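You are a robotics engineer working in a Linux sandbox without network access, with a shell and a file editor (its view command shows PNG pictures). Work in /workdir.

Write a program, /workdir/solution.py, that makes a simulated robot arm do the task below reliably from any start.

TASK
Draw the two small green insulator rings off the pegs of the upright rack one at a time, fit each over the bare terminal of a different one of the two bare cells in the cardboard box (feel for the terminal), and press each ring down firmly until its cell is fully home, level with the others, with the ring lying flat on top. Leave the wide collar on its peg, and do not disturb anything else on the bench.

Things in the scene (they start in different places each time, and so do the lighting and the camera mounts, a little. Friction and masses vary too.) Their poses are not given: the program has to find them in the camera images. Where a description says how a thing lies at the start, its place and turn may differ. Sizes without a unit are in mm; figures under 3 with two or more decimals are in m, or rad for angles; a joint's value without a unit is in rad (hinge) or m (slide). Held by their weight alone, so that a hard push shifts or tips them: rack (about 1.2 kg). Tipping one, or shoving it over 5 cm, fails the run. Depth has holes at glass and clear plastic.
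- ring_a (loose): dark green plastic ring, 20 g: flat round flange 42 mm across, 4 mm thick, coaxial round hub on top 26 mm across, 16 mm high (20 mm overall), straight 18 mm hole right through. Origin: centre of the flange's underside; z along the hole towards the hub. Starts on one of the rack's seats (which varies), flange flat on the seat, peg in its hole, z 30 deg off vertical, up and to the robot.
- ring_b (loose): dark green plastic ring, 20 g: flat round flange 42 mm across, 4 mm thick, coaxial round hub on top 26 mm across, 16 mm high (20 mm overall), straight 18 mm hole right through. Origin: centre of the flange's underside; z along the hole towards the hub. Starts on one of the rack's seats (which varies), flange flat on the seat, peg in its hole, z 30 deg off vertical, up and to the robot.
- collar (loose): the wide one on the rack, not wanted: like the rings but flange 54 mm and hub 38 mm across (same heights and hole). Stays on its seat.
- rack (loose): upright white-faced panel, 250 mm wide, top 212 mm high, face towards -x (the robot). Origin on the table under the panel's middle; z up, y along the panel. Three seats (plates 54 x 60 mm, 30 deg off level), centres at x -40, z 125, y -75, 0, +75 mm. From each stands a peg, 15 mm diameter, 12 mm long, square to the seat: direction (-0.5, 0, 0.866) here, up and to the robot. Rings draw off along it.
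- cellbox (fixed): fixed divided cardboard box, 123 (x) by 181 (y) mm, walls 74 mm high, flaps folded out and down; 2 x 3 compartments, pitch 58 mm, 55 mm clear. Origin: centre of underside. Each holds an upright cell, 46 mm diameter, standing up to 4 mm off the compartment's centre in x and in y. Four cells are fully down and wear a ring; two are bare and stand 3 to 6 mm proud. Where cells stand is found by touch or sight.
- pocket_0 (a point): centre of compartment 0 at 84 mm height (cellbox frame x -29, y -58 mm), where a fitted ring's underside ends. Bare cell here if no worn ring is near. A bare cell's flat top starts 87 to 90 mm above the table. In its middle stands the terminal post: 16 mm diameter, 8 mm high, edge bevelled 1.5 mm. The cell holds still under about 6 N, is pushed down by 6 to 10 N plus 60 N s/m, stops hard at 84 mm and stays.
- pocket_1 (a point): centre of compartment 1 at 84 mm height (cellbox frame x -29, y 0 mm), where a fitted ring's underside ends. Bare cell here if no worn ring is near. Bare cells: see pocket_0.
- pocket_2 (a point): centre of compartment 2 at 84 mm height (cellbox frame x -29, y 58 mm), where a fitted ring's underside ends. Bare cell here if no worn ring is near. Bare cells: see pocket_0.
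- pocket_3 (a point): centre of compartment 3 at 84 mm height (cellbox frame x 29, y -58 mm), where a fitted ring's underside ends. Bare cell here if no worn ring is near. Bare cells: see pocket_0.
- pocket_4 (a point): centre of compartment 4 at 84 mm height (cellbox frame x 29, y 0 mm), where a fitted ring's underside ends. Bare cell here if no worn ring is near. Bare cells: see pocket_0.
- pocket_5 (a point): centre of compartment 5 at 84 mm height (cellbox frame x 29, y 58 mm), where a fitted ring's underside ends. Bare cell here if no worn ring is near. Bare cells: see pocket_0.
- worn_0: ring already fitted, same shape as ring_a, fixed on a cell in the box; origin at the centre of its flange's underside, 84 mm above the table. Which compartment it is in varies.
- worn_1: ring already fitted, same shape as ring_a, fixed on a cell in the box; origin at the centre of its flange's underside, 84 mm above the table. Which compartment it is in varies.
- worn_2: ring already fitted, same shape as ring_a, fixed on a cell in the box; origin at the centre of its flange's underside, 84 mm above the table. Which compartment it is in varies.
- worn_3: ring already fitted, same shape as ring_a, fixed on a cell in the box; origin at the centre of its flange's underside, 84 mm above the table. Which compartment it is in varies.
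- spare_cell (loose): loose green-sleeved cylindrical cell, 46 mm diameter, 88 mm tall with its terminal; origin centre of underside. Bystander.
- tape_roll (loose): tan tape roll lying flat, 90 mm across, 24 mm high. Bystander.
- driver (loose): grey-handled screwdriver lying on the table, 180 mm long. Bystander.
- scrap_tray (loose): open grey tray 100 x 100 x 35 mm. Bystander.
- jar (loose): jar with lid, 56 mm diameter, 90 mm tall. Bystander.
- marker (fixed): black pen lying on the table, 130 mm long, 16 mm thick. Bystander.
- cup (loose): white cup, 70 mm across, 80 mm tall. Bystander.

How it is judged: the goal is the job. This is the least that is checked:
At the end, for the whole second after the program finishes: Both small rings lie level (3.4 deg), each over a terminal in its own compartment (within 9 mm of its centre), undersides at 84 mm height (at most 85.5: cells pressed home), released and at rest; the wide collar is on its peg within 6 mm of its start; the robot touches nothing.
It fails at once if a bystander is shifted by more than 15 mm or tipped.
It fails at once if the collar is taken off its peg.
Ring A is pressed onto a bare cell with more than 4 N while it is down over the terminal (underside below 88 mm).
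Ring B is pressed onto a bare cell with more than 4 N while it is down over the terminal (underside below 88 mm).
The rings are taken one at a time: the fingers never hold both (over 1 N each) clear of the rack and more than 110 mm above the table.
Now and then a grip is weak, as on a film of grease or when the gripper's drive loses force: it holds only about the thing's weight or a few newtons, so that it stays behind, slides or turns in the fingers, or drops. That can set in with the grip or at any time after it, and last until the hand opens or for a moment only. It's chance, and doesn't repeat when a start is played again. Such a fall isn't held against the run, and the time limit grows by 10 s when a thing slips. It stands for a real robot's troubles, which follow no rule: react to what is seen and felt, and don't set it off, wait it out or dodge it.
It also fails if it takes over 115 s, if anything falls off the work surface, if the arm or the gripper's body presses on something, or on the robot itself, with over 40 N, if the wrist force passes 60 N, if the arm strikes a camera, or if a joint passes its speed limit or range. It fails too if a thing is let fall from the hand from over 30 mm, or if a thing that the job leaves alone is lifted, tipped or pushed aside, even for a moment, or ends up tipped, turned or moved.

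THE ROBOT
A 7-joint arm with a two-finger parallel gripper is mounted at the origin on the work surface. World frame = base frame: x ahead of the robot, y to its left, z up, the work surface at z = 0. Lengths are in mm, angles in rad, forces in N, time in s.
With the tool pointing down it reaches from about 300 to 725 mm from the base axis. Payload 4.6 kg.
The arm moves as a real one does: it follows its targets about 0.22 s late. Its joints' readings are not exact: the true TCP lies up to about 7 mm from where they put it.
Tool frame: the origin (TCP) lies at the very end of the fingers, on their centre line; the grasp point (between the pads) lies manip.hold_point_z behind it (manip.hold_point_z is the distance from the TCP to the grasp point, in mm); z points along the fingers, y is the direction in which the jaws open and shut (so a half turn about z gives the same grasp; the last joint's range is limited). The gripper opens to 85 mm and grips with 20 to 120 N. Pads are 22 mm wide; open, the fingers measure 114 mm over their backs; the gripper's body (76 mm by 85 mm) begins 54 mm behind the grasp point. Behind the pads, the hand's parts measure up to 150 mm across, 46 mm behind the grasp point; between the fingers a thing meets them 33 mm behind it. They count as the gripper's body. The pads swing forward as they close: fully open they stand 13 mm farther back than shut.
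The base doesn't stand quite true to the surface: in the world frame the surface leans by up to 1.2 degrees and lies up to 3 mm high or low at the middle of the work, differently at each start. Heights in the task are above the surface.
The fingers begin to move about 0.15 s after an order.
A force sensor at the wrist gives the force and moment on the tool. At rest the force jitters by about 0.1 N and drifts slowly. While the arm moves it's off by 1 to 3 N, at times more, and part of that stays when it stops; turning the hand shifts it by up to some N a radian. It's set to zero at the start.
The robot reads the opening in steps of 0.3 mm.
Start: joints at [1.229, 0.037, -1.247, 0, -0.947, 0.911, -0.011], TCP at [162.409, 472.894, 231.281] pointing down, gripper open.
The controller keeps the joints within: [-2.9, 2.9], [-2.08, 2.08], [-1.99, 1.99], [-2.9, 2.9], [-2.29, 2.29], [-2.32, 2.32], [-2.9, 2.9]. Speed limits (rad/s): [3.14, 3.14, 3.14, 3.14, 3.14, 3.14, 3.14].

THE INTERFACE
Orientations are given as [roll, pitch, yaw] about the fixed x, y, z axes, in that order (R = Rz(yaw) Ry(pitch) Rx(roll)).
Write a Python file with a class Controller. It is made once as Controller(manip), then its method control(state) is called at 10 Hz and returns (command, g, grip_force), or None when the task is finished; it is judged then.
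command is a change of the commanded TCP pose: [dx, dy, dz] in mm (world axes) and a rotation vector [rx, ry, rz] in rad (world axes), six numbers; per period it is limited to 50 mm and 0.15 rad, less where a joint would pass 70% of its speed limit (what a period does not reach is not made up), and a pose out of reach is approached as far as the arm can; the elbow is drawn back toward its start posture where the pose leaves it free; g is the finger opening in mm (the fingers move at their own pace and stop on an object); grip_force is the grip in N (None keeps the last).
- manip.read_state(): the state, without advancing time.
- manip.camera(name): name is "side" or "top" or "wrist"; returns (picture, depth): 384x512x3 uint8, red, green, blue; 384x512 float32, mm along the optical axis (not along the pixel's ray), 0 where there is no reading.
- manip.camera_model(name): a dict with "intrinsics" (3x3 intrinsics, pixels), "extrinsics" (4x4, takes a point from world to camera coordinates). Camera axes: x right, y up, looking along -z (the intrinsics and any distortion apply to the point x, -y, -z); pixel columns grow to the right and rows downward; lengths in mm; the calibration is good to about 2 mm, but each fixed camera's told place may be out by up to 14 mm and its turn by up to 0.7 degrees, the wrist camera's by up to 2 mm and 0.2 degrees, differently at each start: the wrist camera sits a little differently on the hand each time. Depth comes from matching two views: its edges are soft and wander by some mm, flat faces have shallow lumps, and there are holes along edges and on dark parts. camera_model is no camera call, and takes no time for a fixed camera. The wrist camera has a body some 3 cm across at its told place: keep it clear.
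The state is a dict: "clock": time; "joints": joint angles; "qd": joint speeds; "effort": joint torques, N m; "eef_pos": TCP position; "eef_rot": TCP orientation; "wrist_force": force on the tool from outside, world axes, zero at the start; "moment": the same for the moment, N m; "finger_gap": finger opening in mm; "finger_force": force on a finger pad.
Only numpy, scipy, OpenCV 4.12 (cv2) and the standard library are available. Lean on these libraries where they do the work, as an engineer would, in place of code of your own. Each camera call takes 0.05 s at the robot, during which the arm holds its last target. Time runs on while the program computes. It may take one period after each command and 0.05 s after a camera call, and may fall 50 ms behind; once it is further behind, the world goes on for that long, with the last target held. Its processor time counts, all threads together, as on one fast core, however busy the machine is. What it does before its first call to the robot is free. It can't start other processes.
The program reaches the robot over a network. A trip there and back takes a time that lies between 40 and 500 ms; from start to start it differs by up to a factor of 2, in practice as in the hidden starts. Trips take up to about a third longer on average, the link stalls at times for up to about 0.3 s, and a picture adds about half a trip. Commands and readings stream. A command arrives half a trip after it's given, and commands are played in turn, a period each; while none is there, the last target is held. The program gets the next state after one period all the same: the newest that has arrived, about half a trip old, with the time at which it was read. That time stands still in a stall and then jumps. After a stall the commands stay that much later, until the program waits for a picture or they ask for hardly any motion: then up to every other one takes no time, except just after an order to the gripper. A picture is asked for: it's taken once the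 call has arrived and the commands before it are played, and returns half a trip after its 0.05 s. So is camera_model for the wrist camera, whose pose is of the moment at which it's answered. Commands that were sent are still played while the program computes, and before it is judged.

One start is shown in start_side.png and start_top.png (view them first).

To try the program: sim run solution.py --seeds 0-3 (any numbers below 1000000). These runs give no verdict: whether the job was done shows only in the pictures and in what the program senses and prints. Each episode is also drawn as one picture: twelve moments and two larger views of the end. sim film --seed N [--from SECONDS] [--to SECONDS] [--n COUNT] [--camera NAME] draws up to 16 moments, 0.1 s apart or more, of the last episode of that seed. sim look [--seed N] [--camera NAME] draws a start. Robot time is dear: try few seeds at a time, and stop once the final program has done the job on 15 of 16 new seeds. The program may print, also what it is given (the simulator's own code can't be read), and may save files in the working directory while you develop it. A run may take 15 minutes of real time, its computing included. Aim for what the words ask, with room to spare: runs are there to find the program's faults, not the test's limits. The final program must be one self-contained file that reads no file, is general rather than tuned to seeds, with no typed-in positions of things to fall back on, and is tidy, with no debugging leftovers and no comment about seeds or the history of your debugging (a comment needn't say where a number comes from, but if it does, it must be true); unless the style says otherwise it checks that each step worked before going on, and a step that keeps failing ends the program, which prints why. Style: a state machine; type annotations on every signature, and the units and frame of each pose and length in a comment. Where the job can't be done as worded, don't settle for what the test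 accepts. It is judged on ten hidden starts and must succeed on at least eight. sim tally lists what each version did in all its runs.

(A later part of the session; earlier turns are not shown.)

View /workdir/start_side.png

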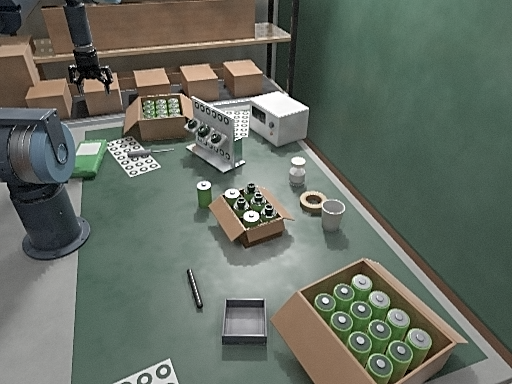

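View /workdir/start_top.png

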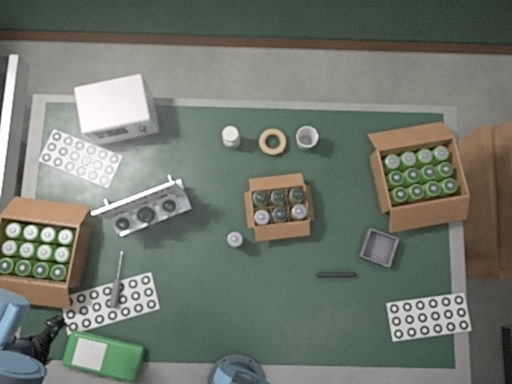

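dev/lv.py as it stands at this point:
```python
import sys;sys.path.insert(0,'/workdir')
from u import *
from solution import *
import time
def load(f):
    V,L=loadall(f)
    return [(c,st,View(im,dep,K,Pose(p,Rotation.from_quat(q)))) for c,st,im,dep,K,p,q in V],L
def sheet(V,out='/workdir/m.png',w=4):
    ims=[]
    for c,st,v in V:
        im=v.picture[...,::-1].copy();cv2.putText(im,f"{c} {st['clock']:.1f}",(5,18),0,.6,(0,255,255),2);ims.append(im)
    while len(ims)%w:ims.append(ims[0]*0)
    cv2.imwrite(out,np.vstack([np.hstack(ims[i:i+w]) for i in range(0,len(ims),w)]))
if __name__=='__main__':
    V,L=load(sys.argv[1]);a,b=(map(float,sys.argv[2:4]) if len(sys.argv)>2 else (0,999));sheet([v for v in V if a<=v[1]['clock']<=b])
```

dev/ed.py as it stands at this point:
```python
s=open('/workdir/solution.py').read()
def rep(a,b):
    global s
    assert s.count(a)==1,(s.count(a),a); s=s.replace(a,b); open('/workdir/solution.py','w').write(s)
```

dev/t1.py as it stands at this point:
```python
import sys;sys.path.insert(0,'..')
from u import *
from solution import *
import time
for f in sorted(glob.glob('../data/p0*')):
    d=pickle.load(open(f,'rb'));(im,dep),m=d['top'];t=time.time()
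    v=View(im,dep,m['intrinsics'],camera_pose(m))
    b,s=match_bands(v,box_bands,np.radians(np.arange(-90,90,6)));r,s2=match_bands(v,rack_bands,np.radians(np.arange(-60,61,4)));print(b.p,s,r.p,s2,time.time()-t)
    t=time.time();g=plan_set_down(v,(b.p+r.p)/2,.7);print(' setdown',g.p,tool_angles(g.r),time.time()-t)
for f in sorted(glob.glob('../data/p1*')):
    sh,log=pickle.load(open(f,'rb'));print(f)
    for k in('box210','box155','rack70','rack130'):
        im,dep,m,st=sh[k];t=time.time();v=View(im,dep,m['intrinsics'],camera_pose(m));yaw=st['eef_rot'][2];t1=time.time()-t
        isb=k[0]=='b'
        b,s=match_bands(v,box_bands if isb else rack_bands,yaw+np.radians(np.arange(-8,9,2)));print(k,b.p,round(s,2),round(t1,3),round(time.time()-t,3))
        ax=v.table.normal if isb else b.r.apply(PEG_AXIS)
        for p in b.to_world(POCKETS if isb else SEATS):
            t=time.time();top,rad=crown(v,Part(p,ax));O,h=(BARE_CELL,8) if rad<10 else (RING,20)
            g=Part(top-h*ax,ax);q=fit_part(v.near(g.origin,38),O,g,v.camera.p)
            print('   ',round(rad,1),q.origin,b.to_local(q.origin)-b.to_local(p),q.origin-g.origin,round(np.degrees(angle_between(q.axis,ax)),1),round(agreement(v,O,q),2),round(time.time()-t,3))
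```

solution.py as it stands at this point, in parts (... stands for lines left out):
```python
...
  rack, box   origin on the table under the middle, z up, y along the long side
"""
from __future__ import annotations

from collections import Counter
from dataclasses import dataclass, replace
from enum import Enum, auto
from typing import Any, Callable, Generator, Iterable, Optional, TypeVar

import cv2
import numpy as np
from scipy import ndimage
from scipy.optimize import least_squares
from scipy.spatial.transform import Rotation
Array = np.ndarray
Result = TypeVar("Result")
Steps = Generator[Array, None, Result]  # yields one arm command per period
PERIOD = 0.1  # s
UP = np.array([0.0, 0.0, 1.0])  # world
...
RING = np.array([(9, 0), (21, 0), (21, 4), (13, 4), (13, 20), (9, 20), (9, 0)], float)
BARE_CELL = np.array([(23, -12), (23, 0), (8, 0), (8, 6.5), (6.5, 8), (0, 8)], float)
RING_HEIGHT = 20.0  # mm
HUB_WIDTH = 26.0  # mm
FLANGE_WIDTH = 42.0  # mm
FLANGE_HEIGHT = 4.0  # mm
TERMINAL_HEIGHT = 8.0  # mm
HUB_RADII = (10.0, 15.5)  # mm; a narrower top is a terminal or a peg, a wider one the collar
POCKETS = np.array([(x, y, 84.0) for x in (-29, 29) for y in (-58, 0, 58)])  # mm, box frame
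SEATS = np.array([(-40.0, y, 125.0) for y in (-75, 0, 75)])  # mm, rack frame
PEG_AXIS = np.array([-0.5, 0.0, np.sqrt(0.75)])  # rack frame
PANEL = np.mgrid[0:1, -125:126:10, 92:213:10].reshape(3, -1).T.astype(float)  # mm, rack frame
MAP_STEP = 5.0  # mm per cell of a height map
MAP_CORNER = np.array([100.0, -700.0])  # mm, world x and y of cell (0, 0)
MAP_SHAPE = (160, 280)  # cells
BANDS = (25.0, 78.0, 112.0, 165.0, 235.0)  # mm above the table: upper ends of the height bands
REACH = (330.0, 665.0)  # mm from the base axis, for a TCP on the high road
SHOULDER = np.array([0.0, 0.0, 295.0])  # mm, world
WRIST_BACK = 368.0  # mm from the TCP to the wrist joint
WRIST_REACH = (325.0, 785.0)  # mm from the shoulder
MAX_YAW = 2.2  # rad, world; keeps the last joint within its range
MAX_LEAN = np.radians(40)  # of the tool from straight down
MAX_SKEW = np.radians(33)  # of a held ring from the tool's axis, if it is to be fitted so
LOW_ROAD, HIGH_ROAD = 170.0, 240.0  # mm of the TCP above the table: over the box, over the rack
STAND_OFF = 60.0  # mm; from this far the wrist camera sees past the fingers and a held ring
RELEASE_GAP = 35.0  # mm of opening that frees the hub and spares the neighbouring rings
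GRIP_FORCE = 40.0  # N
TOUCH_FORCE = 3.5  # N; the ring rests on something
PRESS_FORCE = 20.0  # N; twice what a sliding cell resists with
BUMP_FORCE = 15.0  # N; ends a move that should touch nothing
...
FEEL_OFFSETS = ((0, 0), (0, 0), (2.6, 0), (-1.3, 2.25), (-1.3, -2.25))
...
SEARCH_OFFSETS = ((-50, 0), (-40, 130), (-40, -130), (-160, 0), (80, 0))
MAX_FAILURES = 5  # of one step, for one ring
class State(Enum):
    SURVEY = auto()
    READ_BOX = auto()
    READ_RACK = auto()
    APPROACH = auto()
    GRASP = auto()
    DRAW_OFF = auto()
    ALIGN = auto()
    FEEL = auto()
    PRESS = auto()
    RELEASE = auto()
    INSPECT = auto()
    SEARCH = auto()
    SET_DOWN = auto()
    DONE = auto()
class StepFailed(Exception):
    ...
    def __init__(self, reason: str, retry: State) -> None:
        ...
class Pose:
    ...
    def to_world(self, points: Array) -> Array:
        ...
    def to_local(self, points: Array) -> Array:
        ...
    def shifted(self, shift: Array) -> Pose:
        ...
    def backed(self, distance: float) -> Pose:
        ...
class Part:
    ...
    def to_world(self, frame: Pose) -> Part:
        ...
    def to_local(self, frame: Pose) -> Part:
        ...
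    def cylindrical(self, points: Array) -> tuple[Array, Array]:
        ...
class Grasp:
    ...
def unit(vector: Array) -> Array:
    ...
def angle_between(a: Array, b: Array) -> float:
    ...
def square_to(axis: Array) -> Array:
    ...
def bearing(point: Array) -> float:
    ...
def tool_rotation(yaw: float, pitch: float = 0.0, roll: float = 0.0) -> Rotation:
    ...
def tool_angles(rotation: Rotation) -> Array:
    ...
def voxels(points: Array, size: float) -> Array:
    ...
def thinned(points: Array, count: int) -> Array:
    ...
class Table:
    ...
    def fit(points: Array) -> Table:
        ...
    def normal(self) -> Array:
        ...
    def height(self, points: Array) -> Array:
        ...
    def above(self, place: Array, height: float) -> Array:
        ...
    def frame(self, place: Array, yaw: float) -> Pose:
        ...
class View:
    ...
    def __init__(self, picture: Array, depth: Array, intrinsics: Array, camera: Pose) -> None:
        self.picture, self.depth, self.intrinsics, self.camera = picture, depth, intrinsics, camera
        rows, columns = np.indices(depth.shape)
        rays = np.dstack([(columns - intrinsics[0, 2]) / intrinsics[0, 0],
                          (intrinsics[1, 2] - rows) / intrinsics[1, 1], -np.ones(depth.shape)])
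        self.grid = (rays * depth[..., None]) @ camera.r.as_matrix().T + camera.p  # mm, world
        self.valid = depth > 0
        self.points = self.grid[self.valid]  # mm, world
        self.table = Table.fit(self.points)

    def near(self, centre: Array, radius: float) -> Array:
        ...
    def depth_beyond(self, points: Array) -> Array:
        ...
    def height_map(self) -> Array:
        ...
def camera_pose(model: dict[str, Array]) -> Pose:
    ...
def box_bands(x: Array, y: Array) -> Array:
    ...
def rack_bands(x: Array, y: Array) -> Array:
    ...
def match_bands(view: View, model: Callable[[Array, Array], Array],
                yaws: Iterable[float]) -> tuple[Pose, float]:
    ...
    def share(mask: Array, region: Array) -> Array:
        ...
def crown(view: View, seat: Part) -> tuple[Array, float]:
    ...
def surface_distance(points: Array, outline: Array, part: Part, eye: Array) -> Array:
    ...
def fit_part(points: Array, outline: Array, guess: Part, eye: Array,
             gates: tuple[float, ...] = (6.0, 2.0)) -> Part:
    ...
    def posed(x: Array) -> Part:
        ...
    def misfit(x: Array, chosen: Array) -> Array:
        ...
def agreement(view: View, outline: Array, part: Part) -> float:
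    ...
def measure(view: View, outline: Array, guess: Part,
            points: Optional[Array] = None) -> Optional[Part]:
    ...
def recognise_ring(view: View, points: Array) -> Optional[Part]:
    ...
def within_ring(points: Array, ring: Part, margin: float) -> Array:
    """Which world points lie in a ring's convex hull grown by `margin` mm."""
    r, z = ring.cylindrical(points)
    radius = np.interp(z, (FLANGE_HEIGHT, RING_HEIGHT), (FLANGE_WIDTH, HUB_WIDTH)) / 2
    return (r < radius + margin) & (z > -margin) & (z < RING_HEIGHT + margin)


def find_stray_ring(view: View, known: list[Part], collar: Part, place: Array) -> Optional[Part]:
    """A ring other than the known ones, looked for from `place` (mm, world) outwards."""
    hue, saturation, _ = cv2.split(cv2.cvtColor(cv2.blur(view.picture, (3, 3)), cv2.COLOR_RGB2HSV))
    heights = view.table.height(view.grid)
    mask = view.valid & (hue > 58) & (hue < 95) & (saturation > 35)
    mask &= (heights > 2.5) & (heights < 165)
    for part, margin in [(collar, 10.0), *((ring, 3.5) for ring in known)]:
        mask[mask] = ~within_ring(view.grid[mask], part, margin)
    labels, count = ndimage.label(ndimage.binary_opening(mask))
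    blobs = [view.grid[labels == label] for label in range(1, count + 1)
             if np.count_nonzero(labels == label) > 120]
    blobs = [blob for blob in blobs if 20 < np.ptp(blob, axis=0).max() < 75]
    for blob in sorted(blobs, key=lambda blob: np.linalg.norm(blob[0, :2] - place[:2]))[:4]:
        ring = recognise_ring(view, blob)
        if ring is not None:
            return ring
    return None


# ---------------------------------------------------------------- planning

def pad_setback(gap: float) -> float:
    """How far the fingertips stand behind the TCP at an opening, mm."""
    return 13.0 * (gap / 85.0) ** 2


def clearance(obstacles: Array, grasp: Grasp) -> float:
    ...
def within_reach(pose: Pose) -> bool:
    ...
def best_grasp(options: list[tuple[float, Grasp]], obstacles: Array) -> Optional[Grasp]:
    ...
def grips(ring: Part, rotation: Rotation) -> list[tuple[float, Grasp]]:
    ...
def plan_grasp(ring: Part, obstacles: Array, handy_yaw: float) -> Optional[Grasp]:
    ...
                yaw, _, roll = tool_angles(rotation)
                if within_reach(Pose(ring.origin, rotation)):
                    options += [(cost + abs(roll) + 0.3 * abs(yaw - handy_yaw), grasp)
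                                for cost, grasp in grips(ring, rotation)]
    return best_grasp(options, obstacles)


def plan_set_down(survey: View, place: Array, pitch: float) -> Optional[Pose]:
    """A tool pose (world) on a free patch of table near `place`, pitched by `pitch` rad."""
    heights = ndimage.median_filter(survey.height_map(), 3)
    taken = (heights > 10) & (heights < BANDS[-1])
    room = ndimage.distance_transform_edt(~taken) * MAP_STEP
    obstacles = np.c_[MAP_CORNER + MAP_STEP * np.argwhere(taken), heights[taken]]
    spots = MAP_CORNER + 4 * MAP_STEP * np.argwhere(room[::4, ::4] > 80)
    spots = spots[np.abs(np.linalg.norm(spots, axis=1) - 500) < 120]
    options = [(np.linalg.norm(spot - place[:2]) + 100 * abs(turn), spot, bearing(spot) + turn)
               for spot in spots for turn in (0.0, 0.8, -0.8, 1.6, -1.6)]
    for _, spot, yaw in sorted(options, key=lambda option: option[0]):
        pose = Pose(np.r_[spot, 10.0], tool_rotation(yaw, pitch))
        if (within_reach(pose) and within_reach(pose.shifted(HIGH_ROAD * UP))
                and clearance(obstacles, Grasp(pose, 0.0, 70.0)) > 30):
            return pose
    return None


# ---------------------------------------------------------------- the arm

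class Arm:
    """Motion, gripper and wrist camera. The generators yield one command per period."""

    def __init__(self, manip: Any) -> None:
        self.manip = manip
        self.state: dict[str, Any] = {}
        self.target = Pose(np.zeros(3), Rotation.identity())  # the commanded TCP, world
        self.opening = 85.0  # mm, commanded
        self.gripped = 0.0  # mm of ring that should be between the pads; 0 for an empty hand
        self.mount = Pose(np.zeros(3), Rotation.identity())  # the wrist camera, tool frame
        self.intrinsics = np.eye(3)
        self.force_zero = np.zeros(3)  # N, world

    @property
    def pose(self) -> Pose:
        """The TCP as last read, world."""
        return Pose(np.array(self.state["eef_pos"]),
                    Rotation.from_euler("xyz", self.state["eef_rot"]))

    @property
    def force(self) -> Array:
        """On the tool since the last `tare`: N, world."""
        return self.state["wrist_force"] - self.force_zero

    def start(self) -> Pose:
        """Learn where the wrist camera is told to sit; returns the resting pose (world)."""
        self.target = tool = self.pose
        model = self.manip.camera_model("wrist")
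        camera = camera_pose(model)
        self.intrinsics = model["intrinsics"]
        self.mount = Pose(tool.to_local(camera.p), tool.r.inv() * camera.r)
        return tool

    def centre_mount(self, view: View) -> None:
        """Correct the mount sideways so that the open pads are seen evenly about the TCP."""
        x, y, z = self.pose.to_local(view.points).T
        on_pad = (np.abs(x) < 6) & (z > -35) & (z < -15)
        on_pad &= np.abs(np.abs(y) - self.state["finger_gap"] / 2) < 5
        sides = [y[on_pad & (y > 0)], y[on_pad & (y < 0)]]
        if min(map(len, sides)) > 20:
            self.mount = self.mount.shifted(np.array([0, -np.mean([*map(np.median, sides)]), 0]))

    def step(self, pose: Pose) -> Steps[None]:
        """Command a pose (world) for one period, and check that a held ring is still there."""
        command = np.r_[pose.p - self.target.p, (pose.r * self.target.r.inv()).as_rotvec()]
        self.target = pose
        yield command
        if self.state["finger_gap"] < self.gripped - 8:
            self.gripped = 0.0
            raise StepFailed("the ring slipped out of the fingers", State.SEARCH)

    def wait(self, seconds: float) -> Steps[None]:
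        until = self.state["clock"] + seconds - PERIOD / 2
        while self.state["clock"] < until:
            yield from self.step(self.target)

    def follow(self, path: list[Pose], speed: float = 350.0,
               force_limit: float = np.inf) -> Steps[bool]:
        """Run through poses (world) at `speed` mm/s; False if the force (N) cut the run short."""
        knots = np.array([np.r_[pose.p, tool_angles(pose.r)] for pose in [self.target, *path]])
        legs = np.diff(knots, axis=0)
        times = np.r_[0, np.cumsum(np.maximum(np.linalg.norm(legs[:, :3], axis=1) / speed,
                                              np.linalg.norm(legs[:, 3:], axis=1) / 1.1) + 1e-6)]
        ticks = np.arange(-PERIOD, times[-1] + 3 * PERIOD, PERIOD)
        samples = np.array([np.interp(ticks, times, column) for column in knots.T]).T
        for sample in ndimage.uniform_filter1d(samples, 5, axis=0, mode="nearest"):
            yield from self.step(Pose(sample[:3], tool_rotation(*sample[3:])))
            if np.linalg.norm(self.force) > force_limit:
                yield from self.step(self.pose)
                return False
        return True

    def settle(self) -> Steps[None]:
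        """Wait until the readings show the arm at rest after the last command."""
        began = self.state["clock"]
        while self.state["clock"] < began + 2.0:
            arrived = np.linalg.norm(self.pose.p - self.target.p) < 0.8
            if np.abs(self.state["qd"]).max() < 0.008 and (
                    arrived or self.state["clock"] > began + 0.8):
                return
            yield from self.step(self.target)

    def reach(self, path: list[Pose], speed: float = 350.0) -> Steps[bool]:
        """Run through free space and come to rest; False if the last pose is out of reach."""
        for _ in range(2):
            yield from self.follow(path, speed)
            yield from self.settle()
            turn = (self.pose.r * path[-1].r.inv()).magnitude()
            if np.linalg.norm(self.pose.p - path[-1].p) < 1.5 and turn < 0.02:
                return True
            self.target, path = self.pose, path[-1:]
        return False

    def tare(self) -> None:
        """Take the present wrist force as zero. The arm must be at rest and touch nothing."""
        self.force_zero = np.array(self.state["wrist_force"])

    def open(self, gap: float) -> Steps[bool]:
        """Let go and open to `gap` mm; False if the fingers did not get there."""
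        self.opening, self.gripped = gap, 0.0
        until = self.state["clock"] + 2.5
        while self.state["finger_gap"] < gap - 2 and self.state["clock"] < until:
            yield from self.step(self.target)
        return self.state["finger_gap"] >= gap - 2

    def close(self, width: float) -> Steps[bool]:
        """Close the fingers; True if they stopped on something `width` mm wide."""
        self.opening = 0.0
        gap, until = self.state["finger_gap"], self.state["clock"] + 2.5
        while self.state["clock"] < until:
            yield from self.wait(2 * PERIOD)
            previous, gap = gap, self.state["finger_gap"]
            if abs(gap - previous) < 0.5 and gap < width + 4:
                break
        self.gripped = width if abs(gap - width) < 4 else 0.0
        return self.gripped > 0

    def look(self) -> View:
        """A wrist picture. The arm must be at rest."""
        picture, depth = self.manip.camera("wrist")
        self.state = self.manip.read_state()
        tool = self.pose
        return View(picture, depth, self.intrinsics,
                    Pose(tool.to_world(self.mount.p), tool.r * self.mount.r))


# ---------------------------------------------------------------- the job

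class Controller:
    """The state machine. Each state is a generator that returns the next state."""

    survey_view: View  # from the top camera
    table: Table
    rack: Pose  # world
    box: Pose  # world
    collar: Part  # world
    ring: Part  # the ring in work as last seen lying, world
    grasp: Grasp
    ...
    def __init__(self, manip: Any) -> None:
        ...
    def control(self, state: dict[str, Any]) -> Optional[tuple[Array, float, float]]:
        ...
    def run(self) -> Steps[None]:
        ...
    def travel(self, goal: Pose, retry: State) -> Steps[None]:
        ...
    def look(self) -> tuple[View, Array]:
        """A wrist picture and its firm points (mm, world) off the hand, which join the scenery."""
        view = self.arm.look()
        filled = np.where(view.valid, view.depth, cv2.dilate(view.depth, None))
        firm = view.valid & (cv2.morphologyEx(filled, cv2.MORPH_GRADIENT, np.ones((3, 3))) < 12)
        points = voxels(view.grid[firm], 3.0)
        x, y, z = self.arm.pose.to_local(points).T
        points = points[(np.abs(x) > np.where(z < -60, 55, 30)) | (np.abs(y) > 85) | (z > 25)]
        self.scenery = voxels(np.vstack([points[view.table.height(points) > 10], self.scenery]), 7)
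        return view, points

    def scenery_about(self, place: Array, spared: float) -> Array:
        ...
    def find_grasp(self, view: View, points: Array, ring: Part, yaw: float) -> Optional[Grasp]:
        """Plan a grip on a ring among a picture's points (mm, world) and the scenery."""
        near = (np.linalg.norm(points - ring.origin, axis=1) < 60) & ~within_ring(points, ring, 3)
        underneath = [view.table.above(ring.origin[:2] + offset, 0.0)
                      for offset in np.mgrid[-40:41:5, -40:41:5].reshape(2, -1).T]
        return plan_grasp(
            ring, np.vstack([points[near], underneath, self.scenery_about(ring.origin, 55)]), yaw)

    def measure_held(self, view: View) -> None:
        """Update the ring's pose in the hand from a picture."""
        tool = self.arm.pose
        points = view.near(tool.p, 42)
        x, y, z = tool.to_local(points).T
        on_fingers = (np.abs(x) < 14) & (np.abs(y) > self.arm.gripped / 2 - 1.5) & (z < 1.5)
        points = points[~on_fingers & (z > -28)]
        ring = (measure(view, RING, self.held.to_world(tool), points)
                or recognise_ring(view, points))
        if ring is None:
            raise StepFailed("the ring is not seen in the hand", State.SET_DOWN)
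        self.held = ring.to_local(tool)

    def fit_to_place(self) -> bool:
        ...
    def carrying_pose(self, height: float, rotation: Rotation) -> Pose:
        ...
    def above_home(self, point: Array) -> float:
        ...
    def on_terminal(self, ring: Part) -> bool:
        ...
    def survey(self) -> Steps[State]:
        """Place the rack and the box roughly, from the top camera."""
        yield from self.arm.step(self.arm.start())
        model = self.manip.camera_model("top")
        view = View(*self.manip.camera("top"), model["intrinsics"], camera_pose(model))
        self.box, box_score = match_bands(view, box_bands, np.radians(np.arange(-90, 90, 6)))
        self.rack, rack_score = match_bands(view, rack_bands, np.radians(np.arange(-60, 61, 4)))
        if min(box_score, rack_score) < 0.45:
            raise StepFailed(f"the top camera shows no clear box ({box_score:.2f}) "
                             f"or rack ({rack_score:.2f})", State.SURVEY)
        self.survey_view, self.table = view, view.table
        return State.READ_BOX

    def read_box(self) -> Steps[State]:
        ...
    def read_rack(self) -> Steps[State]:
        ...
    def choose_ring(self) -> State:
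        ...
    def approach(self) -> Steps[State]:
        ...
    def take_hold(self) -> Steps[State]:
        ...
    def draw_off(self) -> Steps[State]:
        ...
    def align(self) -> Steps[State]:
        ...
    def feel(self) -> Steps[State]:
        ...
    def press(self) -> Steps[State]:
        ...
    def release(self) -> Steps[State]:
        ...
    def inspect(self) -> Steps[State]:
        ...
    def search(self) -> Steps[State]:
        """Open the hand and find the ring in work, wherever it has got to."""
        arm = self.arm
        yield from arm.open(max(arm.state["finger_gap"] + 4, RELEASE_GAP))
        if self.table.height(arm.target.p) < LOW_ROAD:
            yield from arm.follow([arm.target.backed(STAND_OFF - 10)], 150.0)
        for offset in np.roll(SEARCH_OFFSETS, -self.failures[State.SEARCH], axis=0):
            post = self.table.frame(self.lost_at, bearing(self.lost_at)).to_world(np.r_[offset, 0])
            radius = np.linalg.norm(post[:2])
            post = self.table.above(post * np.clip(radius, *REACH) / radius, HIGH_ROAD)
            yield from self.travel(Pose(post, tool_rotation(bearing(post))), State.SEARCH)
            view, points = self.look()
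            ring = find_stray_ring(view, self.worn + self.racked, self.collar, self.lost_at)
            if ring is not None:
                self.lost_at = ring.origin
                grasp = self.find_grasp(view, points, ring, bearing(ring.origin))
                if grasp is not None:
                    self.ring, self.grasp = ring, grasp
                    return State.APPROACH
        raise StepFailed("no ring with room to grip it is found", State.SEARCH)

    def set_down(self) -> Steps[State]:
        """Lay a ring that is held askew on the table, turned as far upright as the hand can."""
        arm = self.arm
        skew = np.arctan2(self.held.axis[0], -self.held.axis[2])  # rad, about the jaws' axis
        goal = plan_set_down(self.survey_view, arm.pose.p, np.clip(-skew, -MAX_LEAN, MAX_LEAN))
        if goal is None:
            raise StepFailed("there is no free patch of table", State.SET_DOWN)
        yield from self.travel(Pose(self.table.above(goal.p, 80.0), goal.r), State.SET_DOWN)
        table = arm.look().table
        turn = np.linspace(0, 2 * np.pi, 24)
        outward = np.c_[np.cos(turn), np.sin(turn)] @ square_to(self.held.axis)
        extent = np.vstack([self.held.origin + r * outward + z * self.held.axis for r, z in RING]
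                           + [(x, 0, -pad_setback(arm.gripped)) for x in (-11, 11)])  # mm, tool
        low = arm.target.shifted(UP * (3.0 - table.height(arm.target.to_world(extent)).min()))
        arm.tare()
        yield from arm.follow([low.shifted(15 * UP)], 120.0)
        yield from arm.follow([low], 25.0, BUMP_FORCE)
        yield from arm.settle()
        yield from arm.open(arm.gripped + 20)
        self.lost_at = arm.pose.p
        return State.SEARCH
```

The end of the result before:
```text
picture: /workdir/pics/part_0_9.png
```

```bash
cd /workdir/dev; cat > t7.py <<'E'
from lv import *
import solution
real=solution.recognise_ring
def spy(view,P):
    t=time.time();r=real(view,P)
    print('     blob',len(P),P.mean(0).round(),np.ptp(P,axis=0).round(),'->',r and (r.origin.round(),r.axis.round(2),round(agreement(view,RING,r),2),round(np.mean(abs(surface_distance(P,RING,r,view.camera.p))<1.5),2)),round(time.time()-t,2));return None
solution.recognise_ring=spy
for f in sys.argv[1:]:
    V,L=load(f'../data/r_{f}*');v=V[0][2];b=match_bands(v,box_bands,np.radians(np.arange(-20,21,2)))[0];worn=[]
    for p in b.to_world(POCKETS):
        top,rad=crown(v,Part(p,UP))
        if rad>10: worn.append(measure(v,RING,Part(top-20*UP,UP)))
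    for c,st,v in [v for v in V if v[0]=='search'][:8]:
        print(f,round(st['clock'],1));find_stray_ring(v,worn,Part(np.array([0,0,125.]),UP),st['eef_pos'])
E
python3 t7.py 14493 14548 14547 14081 14071 14046 14303_525
```

```text
14493 22.1
     blob 239 [740. 121.  49.] [33. 32. 63.] -> (array([729., 117.,  44.]), array([-0.25,  0.97,  0.03]), 0.32, np.float64(0.84)) 0.22
14493 25.7
     blob 252 [152. 474.  12.] [41. 56. 29.] -> (array([148., 475.,  -1.]), array([-0.93,  0.18,  0.31]), 0.33, np.float64(0.79)) 0.18
14493 34.6
14493 36.6
14493 39.1
14493 41.3
14493 43.8
     blob 997 [341. 567.  90.] [36. 37.  5.] -> (array([344., 564.,  90.]), array([-0.01,  0.01, -1.  ]), 0.58, np.float64(0.97)) 0.18
     blob 1315 [346. 621.  90.] [38. 37.  6.] -> (array([349., 620.,  90.]), array([-0.  ,  0.01, -1.  ]), 0.59, np.float64(0.95)) 0.17
14548 29.6
14548 31.4
     blob 1027 [437. 289.  30.] [43. 38. 37.] -> (array([441., 295.,  29.]), array([-0.42, -0.78, -0.46]), 0.48, np.float64(0.76)) 0.14
     blob 173 [554. 157.  15.] [ 5. 60.  9.] -> None 0.2
14548 58.6
     blob 265 [417. 278.  17.] [32. 32. 18.] -> None 0.2
     blob 227 [557. 210. 136.] [12. 21. 23.] -> None 0.18
     blob 465 [551. 154. 127.] [17. 28. 17.] -> None 0.18
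14548 60.7
     blob 607 [408. 288.  20.] [38. 39. 18.] -> (array([408., 286.,   9.]), array([ 0.  , -0.02,  1.  ]), 0.46, np.float64(0.75)) 0.17
     blob 145 [561. 252.  15.] [ 7. 44.  8.] -> (array([571., 253.,   3.]), array([ 0.04, -0.57,  0.82]), 0.28, np.float64(0.63)) 0.2
14547 29.7
     blob 596 [310. 217.   8.] [38. 39. 18.] -> (array([309., 218.,  -3.]), array([-0.04,  0.01,  1.  ]), 0.58, np.float64(0.79)) 0.22
14081 22.5
     blob 392 [ 619. -146.  101.] [23. 28. 22.] -> (array([ 617., -148.,   86.]), array([0.82, 0.28, 0.5 ]), 0.45, np.float64(0.99)) 0.24
14081 25.0
     blob 187 [ 615. -143.  100.] [16. 22. 23.] -> None 0.21
14081 27.6
     blob 554 [ 619. -144.  100.] [22. 35. 19.] -> (array([ 619., -148.,   86.]), array([0.81, 0.29, 0.51]), 0.46, np.float64(0.99)) 0.22
14081 30.4
14081 32.7
14081 37.6
     blob 623 [ 620. -146.  102.] [27. 27. 18.] -> (array([ 617., -147.,   87.]), array([0.84, 0.25, 0.48]), 0.45, np.float64(0.97)) 0.21
14081 40.3
     blob 487 [ 619. -145.  100.] [22. 33. 18.] -> (array([ 618., -148.,   86.]), array([0.84, 0.26, 0.48]), 0.5, np.float64(0.99)) 0.19
14081 43.3
14071 27.6
     blob 648 [548. 109.   8.] [40. 41. 18.] -> (array([548., 110.,  -2.]), array([-0.02,  0.01,  1.  ]), 0.58, np.float64(0.77)) 0.2
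14046 23.7
     blob 932 [ 496. -212.  103.] [37. 37. 19.] -> (array([ 493., -211.,   94.]), array([0.01, 0.01, 1.  ]), 0.68, np.float64(0.78)) 0.21
     blob 193 [570.  49.  47.] [11. 17. 58.] -> None 0.19
14303_525 22.0
     blob 330 [564.  61.  15.] [34. 23. 17.] -> (array([564.,  73.,   6.]), array([-0.01,  0.04,  1.  ]), 0.59, np.float64(0.93)) 0.24
     blob 227 [569.  81.  20.] [29. 24. 17.] -> None 0.22
     blob 391 [606.  55. 140.] [19.  6. 21.] -> (array([611.,  66., 130.]), array([-0.46,  0.08,  0.89]), 0.62, np.float64(0.98)) 0.27
```

```bash
cd /workdir/dev; python3 - <<'E'
import ed
from ed import rep
def between(a,b,new):
    s=ed.s;i=s.index(a);j=s.index(b,i);rep(s[i:j],new)
between('def find_stray_ring','# ---------------------------------------------------------------- planning','''def stray_rings(view: View, known: list[Part], collar: Part, place: Array) -> Iterator[Part]:
    """Rings (world) other than the known ones, from `place` (mm, world) outwards."""
    hue, saturation, _ = cv2.split(cv2.cvtColor(cv2.blur(view.picture, (3, 3)), cv2.COLOR_RGB2HSV))
    heights = view.table.height(view.grid)
    green = view.firm & (hue > 55) & (hue < 100) & (saturation > 20)
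    green &= (heights > 2) & (heights < 165)
    for part, margin in [(collar, 10.0), *((ring, 3.5) for ring in known)]:
        green[green] = ~within_ring(view.grid[green], part, margin)
    raised = green & (heights > 7)
    labels, _ = ndimage.label(ndimage.binary_dilation(raised))
    sizes = np.bincount(labels[raised])
    blobs = [view.grid[raised & (labels == label)] for label in np.flatnonzero(sizes > 50)]
    centres = [blob.mean(axis=0) for blob in blobs if 15 < np.ptp(blob, axis=0).max() < 75]
    points = view.grid[green]
    for centre in sorted(centres, key=lambda centre: np.linalg.norm(centre[:2] - place[:2]))[:5]:
        ring = recognise_ring(view, points[np.linalg.norm(points - centre, axis=1) < 32])
        if (ring is not None and agreement(view, RING, ring) > 0.38
                and view.table.height(ring.origin + RING_HEIGHT / 2 * ring.axis) > 5):
            yield ring


''')
rep("Iterable, Optional","Iterable, Iterator, Optional")
rep('''        self.valid = depth > 0
        self.points = self.grid[self.valid]  # mm, world
''','''        self.points = self.grid[depth > 0]  # mm, world
        filled = np.where(depth > 0, depth, cv2.dilate(depth, None))
        step = cv2.morphologyEx(filled, cv2.MORPH_GRADIENT, np.ones((3, 3)))  # mm
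        self.firm = (depth > 0) & (step < 12)  # pixels that are read and not on a soft edge
''')
rep('''        filled = np.where(view.valid, view.depth, cv2.dilate(view.depth, None))
        firm = view.valid & (cv2.morphologyEx(filled, cv2.MORPH_GRADIENT, np.ones((3, 3))) < 12)
        points = voxels(view.grid[firm], 3.0)
''','''        points = voxels(view.grid[view.firm], 3.0)
''')
between('''            ring = find_stray_ring''','''        raise StepFailed("no ring with room to grip it is found"''','''            strays = stray_rings(view, self.worn + self.racked, self.collar, self.lost_at)
            ring = next(filter(self.could_be_ours, strays), None)
            if ring is not None:
                self.lost_at = ring.origin
                grasp = self.find_grasp(view, points, ring, bearing(ring.origin))
                if grasp is not None:
                    self.ring, self.grasp = ring, grasp
                    return State.APPROACH
''')
rep('''    def measure_held(''','''    def could_be_ours(self, ring: Part) -> bool:
        """Whether a ring (world) lies at the rack, at the box or where the table was bare."""
        if min(np.linalg.norm((ring.origin - thing.p)[:2]) for thing in (self.rack, self.box)) < 150:
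            return True
        inland = ndimage.distance_transform_edt(self.bench > CLUTTER_HEIGHT) * MAP_STEP  # mm
        cell = (ring.origin[:2] - MAP_CORNER) / MAP_STEP
        return ndimage.map_coordinates(inland, cell[:, None], order=0, cval=np.inf)[0] < 35

    def measure_held(''')
rep("    survey_view: View  # from the top camera\n","    bench: Array  # height map at the start, without the arm: mm above the table\n")
rep("        self.survey_view, self.table = view, view.table\n","""        heights = ndimage.median_filter(view.height_map(), 3)
        self.bench, self.table = np.where(heights < BANDS[-1], heights, 0.0), view.table
""")
rep("plan_set_down(self.survey_view,","plan_set_down(self.bench,")
rep("def plan_set_down(survey: View,","def plan_set_down(heights: Array,")
rep('''    """A tool pose (world) on a free patch of table near `place`, pitched by `pitch` rad."""
    heights = ndimage.median_filter(survey.height_map(), 3)
    taken = (heights > 10) & (heights < BANDS[-1])
''','''    """A tool pose (world), pitched by `pitch` rad, on a bare patch of a map near `place`."""
    taken = heights > CLUTTER_HEIGHT
''')
rep("view.table.height(points) > 10]","view.table.height(points) > CLUTTER_HEIGHT]")
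rep("BANDS = (","CLUTTER_HEIGHT = 10.0  # mm above the table; what is lower counts as bare table\nBANDS = (")
rep('''        self.scenery = voxels(np.vstack([points[view.table.height(points) > CLUTTER_HEIGHT], self.scenery]), 7)
''','''        standing = points[view.table.height(points) > CLUTTER_HEIGHT]
        self.scenery = voxels(np.vstack([standing, self.scenery]), 7.0)
''')
# guard only against the force that opposes the move
rep('''        """Run through poses (world) at `speed` mm/s; False if the force (N) cut the run short."""
''','''        """Run through poses (world) at `speed` mm/s; False if over `force_limit` N resisted."""
        heading = (path[-1].p - self.target.p) / (np.linalg.norm(path[-1].p - self.target.p) + 1e-6)
''')
rep("            if np.linalg.norm(self.force) > force_limit:","            if -self.force @ heading > force_limit:")
E
sed -i 's/find_stray_ring(v,worn,Part(np.array(\[0,0,125.\]),UP),st\[.eef_pos.\])/list(stray_rings(v,worn,Part(np.array([0,0,125.]),UP),st["eef_pos"]))/' t7.py; python3 t7.py 14493 14548 14547 14081 14071 14046 14303_525 13891
python3 - <<'E'
from lv import *
for f in sorted(glob.glob('../data/p0*')):
    d=pickle.load(open(f,'rb'));(im,dep),m=d['top'];v=View(im,dep,m['intrinsics'],camera_pose(m))
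    h=ndimage.median_filter(v.height_map(),3);h=np.where(h<235,h,0);D=ndimage.distance_transform_edt(h>10)*5
    cv2.imwrite('../m.png',cv2.resize(np.vstack([col(np.maximum(h,-9),-10,200),col(D,0,70)*(D[...,None]>=35)]).astype('u1'),None,fx=4,fy=4,interpolation=0))
E
```

View /workdir/m.png

```text
14493 22.1
     blob 703 [608.   5.  10.] [49. 42. 19.] -> (array([608.,   7.,   2.]), array([0.  , 0.02, 1.  ]), 0.56, np.float64(0.89)) 0.2
     blob 327 [ 520. -369.   21.] [24. 52. 28.] -> None 0.2
     blob 208 [ 280. -330.   16.] [58. 62. 14.] -> None 0.17
14493 25.7
     blob 697 [609. 275. 137.] [33. 35. 23.] -> (array([608., 274., 124.]), array([-0.49, -0.14,  0.86]), 0.55, np.float64(0.99)) 0.17
     blob 1815 [648. 134. 140.] [42. 50. 35.] -> (array([654., 134., 128.]), array([-0.51, -0.17,  0.84]), 0.3, np.float64(0.56)) 0.18
     blob 199 [641. 321. 143.] [ 6. 19. 50.] -> None 0.18
     blob 562 [612.  12.  12.] [47. 47. 18.] -> (array([610.,  10.,   1.]), array([-0.01,  0.01,  1.  ]), 0.44, np.float64(0.9)) 0.16
     blob 254 [152. 475.  11.] [33. 49. 21.] -> (array([148., 476.,  -2.]), array([-0.92,  0.17,  0.34]), 0.31, np.float64(0.75)) 0.2
14493 34.6
14493 36.6
14493 39.1
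14493 41.3
14493 43.8
     blob 1185 [341. 567.  90.] [40. 38.  6.] -> (array([343., 564.,  90.]), array([-0.01,  0.01, -1.  ]), 0.62, np.float64(0.92)) 0.2
     blob 1498 [346. 621.  90.] [39. 38.  7.] -> (array([349., 620.,  90.]), array([-0.  ,  0.01, -1.  ]), 0.64, np.float64(0.93)) 0.15
14548 29.6
     blob 523 [437. 279.  36.] [33. 26. 27.] -> (array([441., 292.,  28.]), array([-0.43, -0.78, -0.46]), 0.41, np.float64(0.89)) 0.26
14548 31.4
     blob 825 [438. 290.  32.] [42. 37. 37.] -> (array([441., 295.,  29.]), array([-0.42, -0.78, -0.46]), 0.48, np.float64(0.89)) 0.15
     blob 57 [437.  50.  85.] [39. 15.  7.] -> None 0.0
14548 58.6
     blob 638 [410. 285.  16.] [43. 43. 18.] -> (array([408., 283.,   9.]), array([-0.01, -0.02,  1.  ]), 0.53, np.float64(0.88)) 0.16
     blob 188 [559. 228.  15.] [25. 54. 10.] -> None 0.21
     blob 352 [557. 209. 134.] [15. 24. 25.] -> None 0.24
     blob 553 [551. 154. 127.] [19. 35. 16.] -> None 0.23
14548 60.7
     blob 667 [407. 290.  18.] [40. 42. 19.] -> (array([408., 286.,   9.]), array([ 0.  , -0.02,  1.  ]), 0.52, np.float64(0.89)) 0.18
     blob 232 [562. 253.  15.] [35. 49.  9.] -> (array([577., 250.,  17.]), array([-0.5 ,  0.65, -0.58]), 0.36, np.float64(0.57)) 0.21
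14547 29.7
     blob 98 [397.  61.  67.] [23. 22. 39.] -> None 0.16
     blob 636 [313. 217.   7.] [42. 41. 19.] -> (array([309., 218.,  -3.]), array([-0.03,  0.02,  1.  ]), 0.61, np.float64(0.92)) 0.17
     blob 130 [355. 368.   5.] [40. 56. 12.] -> None 0.19
14081 22.5
     blob 942 [ 621. -148.   98.] [34. 37. 29.] -> (array([ 617., -148.,   86.]), array([0.82, 0.27, 0.5 ]), 0.53, np.float64(0.98)) 0.18
     blob 361 [ 519. -375.   21.] [29. 60. 26.] -> None 0.22
     blob 93 [ 288. -247.   14.] [32. 26. 14.] -> None 0.17
14081 25.0
     blob 688 [445. -33.  52.] [35. 21. 61.] -> None 0.18
     blob 402 [ 613. -143.  101.] [16. 30. 23.] -> None 0.18
     blob 254 [ 281. -289.   16.] [59. 59. 17.] -> None 0.17
14081 27.6
     blob 914 [ 622. -145.   98.] [32. 37. 29.] -> (array([ 618., -147.,   86.]), array([0.82, 0.28, 0.49]), 0.5, np.float64(0.98)) 0.16
     blob 91 [457. -18.  77.] [17. 36. 32.] -> None 0.17
     blob 62 [703.  91.  92.] [ 4.  4. 24.] -> None 0.0
     blob 1253 [647. 122. 140.] [45. 37. 35.] -> None 0.17
     blob 290 [738. 119.  59.] [28. 10. 46.] -> (array([732., 117.,  54.]), array([-0.28,  0.96, -0.  ]), 0.33, np.float64(0.87)) 0.21
14081 30.4
     blob 571 [ 621. -152.   98.] [34. 49. 25.] -> (array([ 615., -149.,   84.]), array([0.83, 0.28, 0.49]), 0.37, np.float64(0.92)) 0.2
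14081 32.7
     blob 670 [ 621. -149.   97.] [34. 43. 28.] -> (array([ 616., -149.,   84.]), array([0.83, 0.29, 0.48]), 0.48, np.float64(0.97)) 0.17
     blob 176 [ 518. -364.   17.] [48. 51. 26.] -> None 0.2
14081 37.6
     blob 618 [446. -32.  55.] [34. 24. 60.] -> None 0.18
     blob 1104 [ 621. -148.  101.] [32. 37. 29.] -> (array([ 617., -148.,   87.]), array([0.84, 0.27, 0.48]), 0.49, np.float64(0.94)) 0.19
14081 40.3
     blob 850 [ 622. -146.   98.] [32. 39. 28.] -> (array([ 618., -147.,   86.]), array([0.83, 0.26, 0.5 ]), 0.52, np.float64(0.97)) 0.16
     blob 79 [456. -19.  78.] [19. 36. 11.] -> None 0.0
     blob 1232 [647. 123. 140.] [45. 35. 35.] -> None 0.18
     blob 185 [742. 120.  57.] [15.  7. 39.] -> None 0.2
     blob 124 [ 520. -366.   17.] [26. 55. 27.] -> None 0.18
14081 43.3
     blob 581 [ 607. -507.   95.] [23. 30.  5.] -> (array([ 618., -515.,   96.]), array([-0.01, -0.02, -1.  ]), 0.41, np.float64(0.94)) 0.22
     blob 488 [ 621. -151.   99.] [45. 37. 28.] -> (array([ 615., -149.,   84.]), array([0.83, 0.28, 0.48]), 0.45, np.float64(0.92)) 0.21
14071 27.6
     blob 155 [430.  25.  59.] [13. 32. 50.] -> None 0.18
     blob 806 [548. 108.   7.] [44. 53. 19.] -> (array([548., 110.,  -2.]), array([-0.02,  0.01,  1.  ]), 0.57, np.float64(0.86)) 0.17
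     blob 1016 [564. 204. 126.] [38. 26. 27.] -> (array([569., 217., 122.]), array([-0.53, -0.01,  0.85]), 0.49, np.float64(0.92)) 0.19
14046 23.7
     blob 1185 [ 496. -212.  103.] [40. 40. 20.] -> (array([ 494., -212.,   94.]), array([0.01, 0.01, 1.  ]), 0.71, np.float64(0.85)) 0.19
     blob 422 [ 419. -426.   27.] [47. 28. 32.] -> None 0.17
     blob 96 [459.  74.  76.] [38. 18. 29.] -> None 0.18
14303_525 22.0
     blob 848 [566.  68.  16.] [51. 49. 18.] -> (array([565.,  72.,   6.]), array([0.  , 0.02, 1.  ]), 0.61, np.float64(0.91)) 0.18
     blob 1297 [601.  58. 138.] [37. 31. 31.] -> (array([609.,  66., 129.]), array([-0.49,  0.08,  0.87]), 0.63, np.float64(0.88)) 0.18
     blob 148 [ 339. -366.   12.] [41. 58. 13.] -> None 0.17
13891 22.1
     blob 1268 [521. 194. 137.] [36. 40. 31.] -> (array([521., 194., 125.]), array([-0.5 , -0.14,  0.85]), 0.5, np.float64(0.97)) 0.17
     blob 180 [575. 170. 149.] [ 6. 16. 49.] -> None 0.2
     blob 2001 [500. 263. 140.] [43. 51. 34.] -> (array([505., 265., 129.]), array([-0.54, -0.15,  0.83]), 0.33, np.float64(0.57)) 0.17
     blob 1401 [478. 335. 137.] [37. 41. 31.] -> (array([477., 337., 125.]), array([-0.51, -0.15,  0.85]), 0.57, np.float64(0.97)) 0.17
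     blob 116 [514. 368. 151.] [ 8. 31. 45.] -> None 0.17
```

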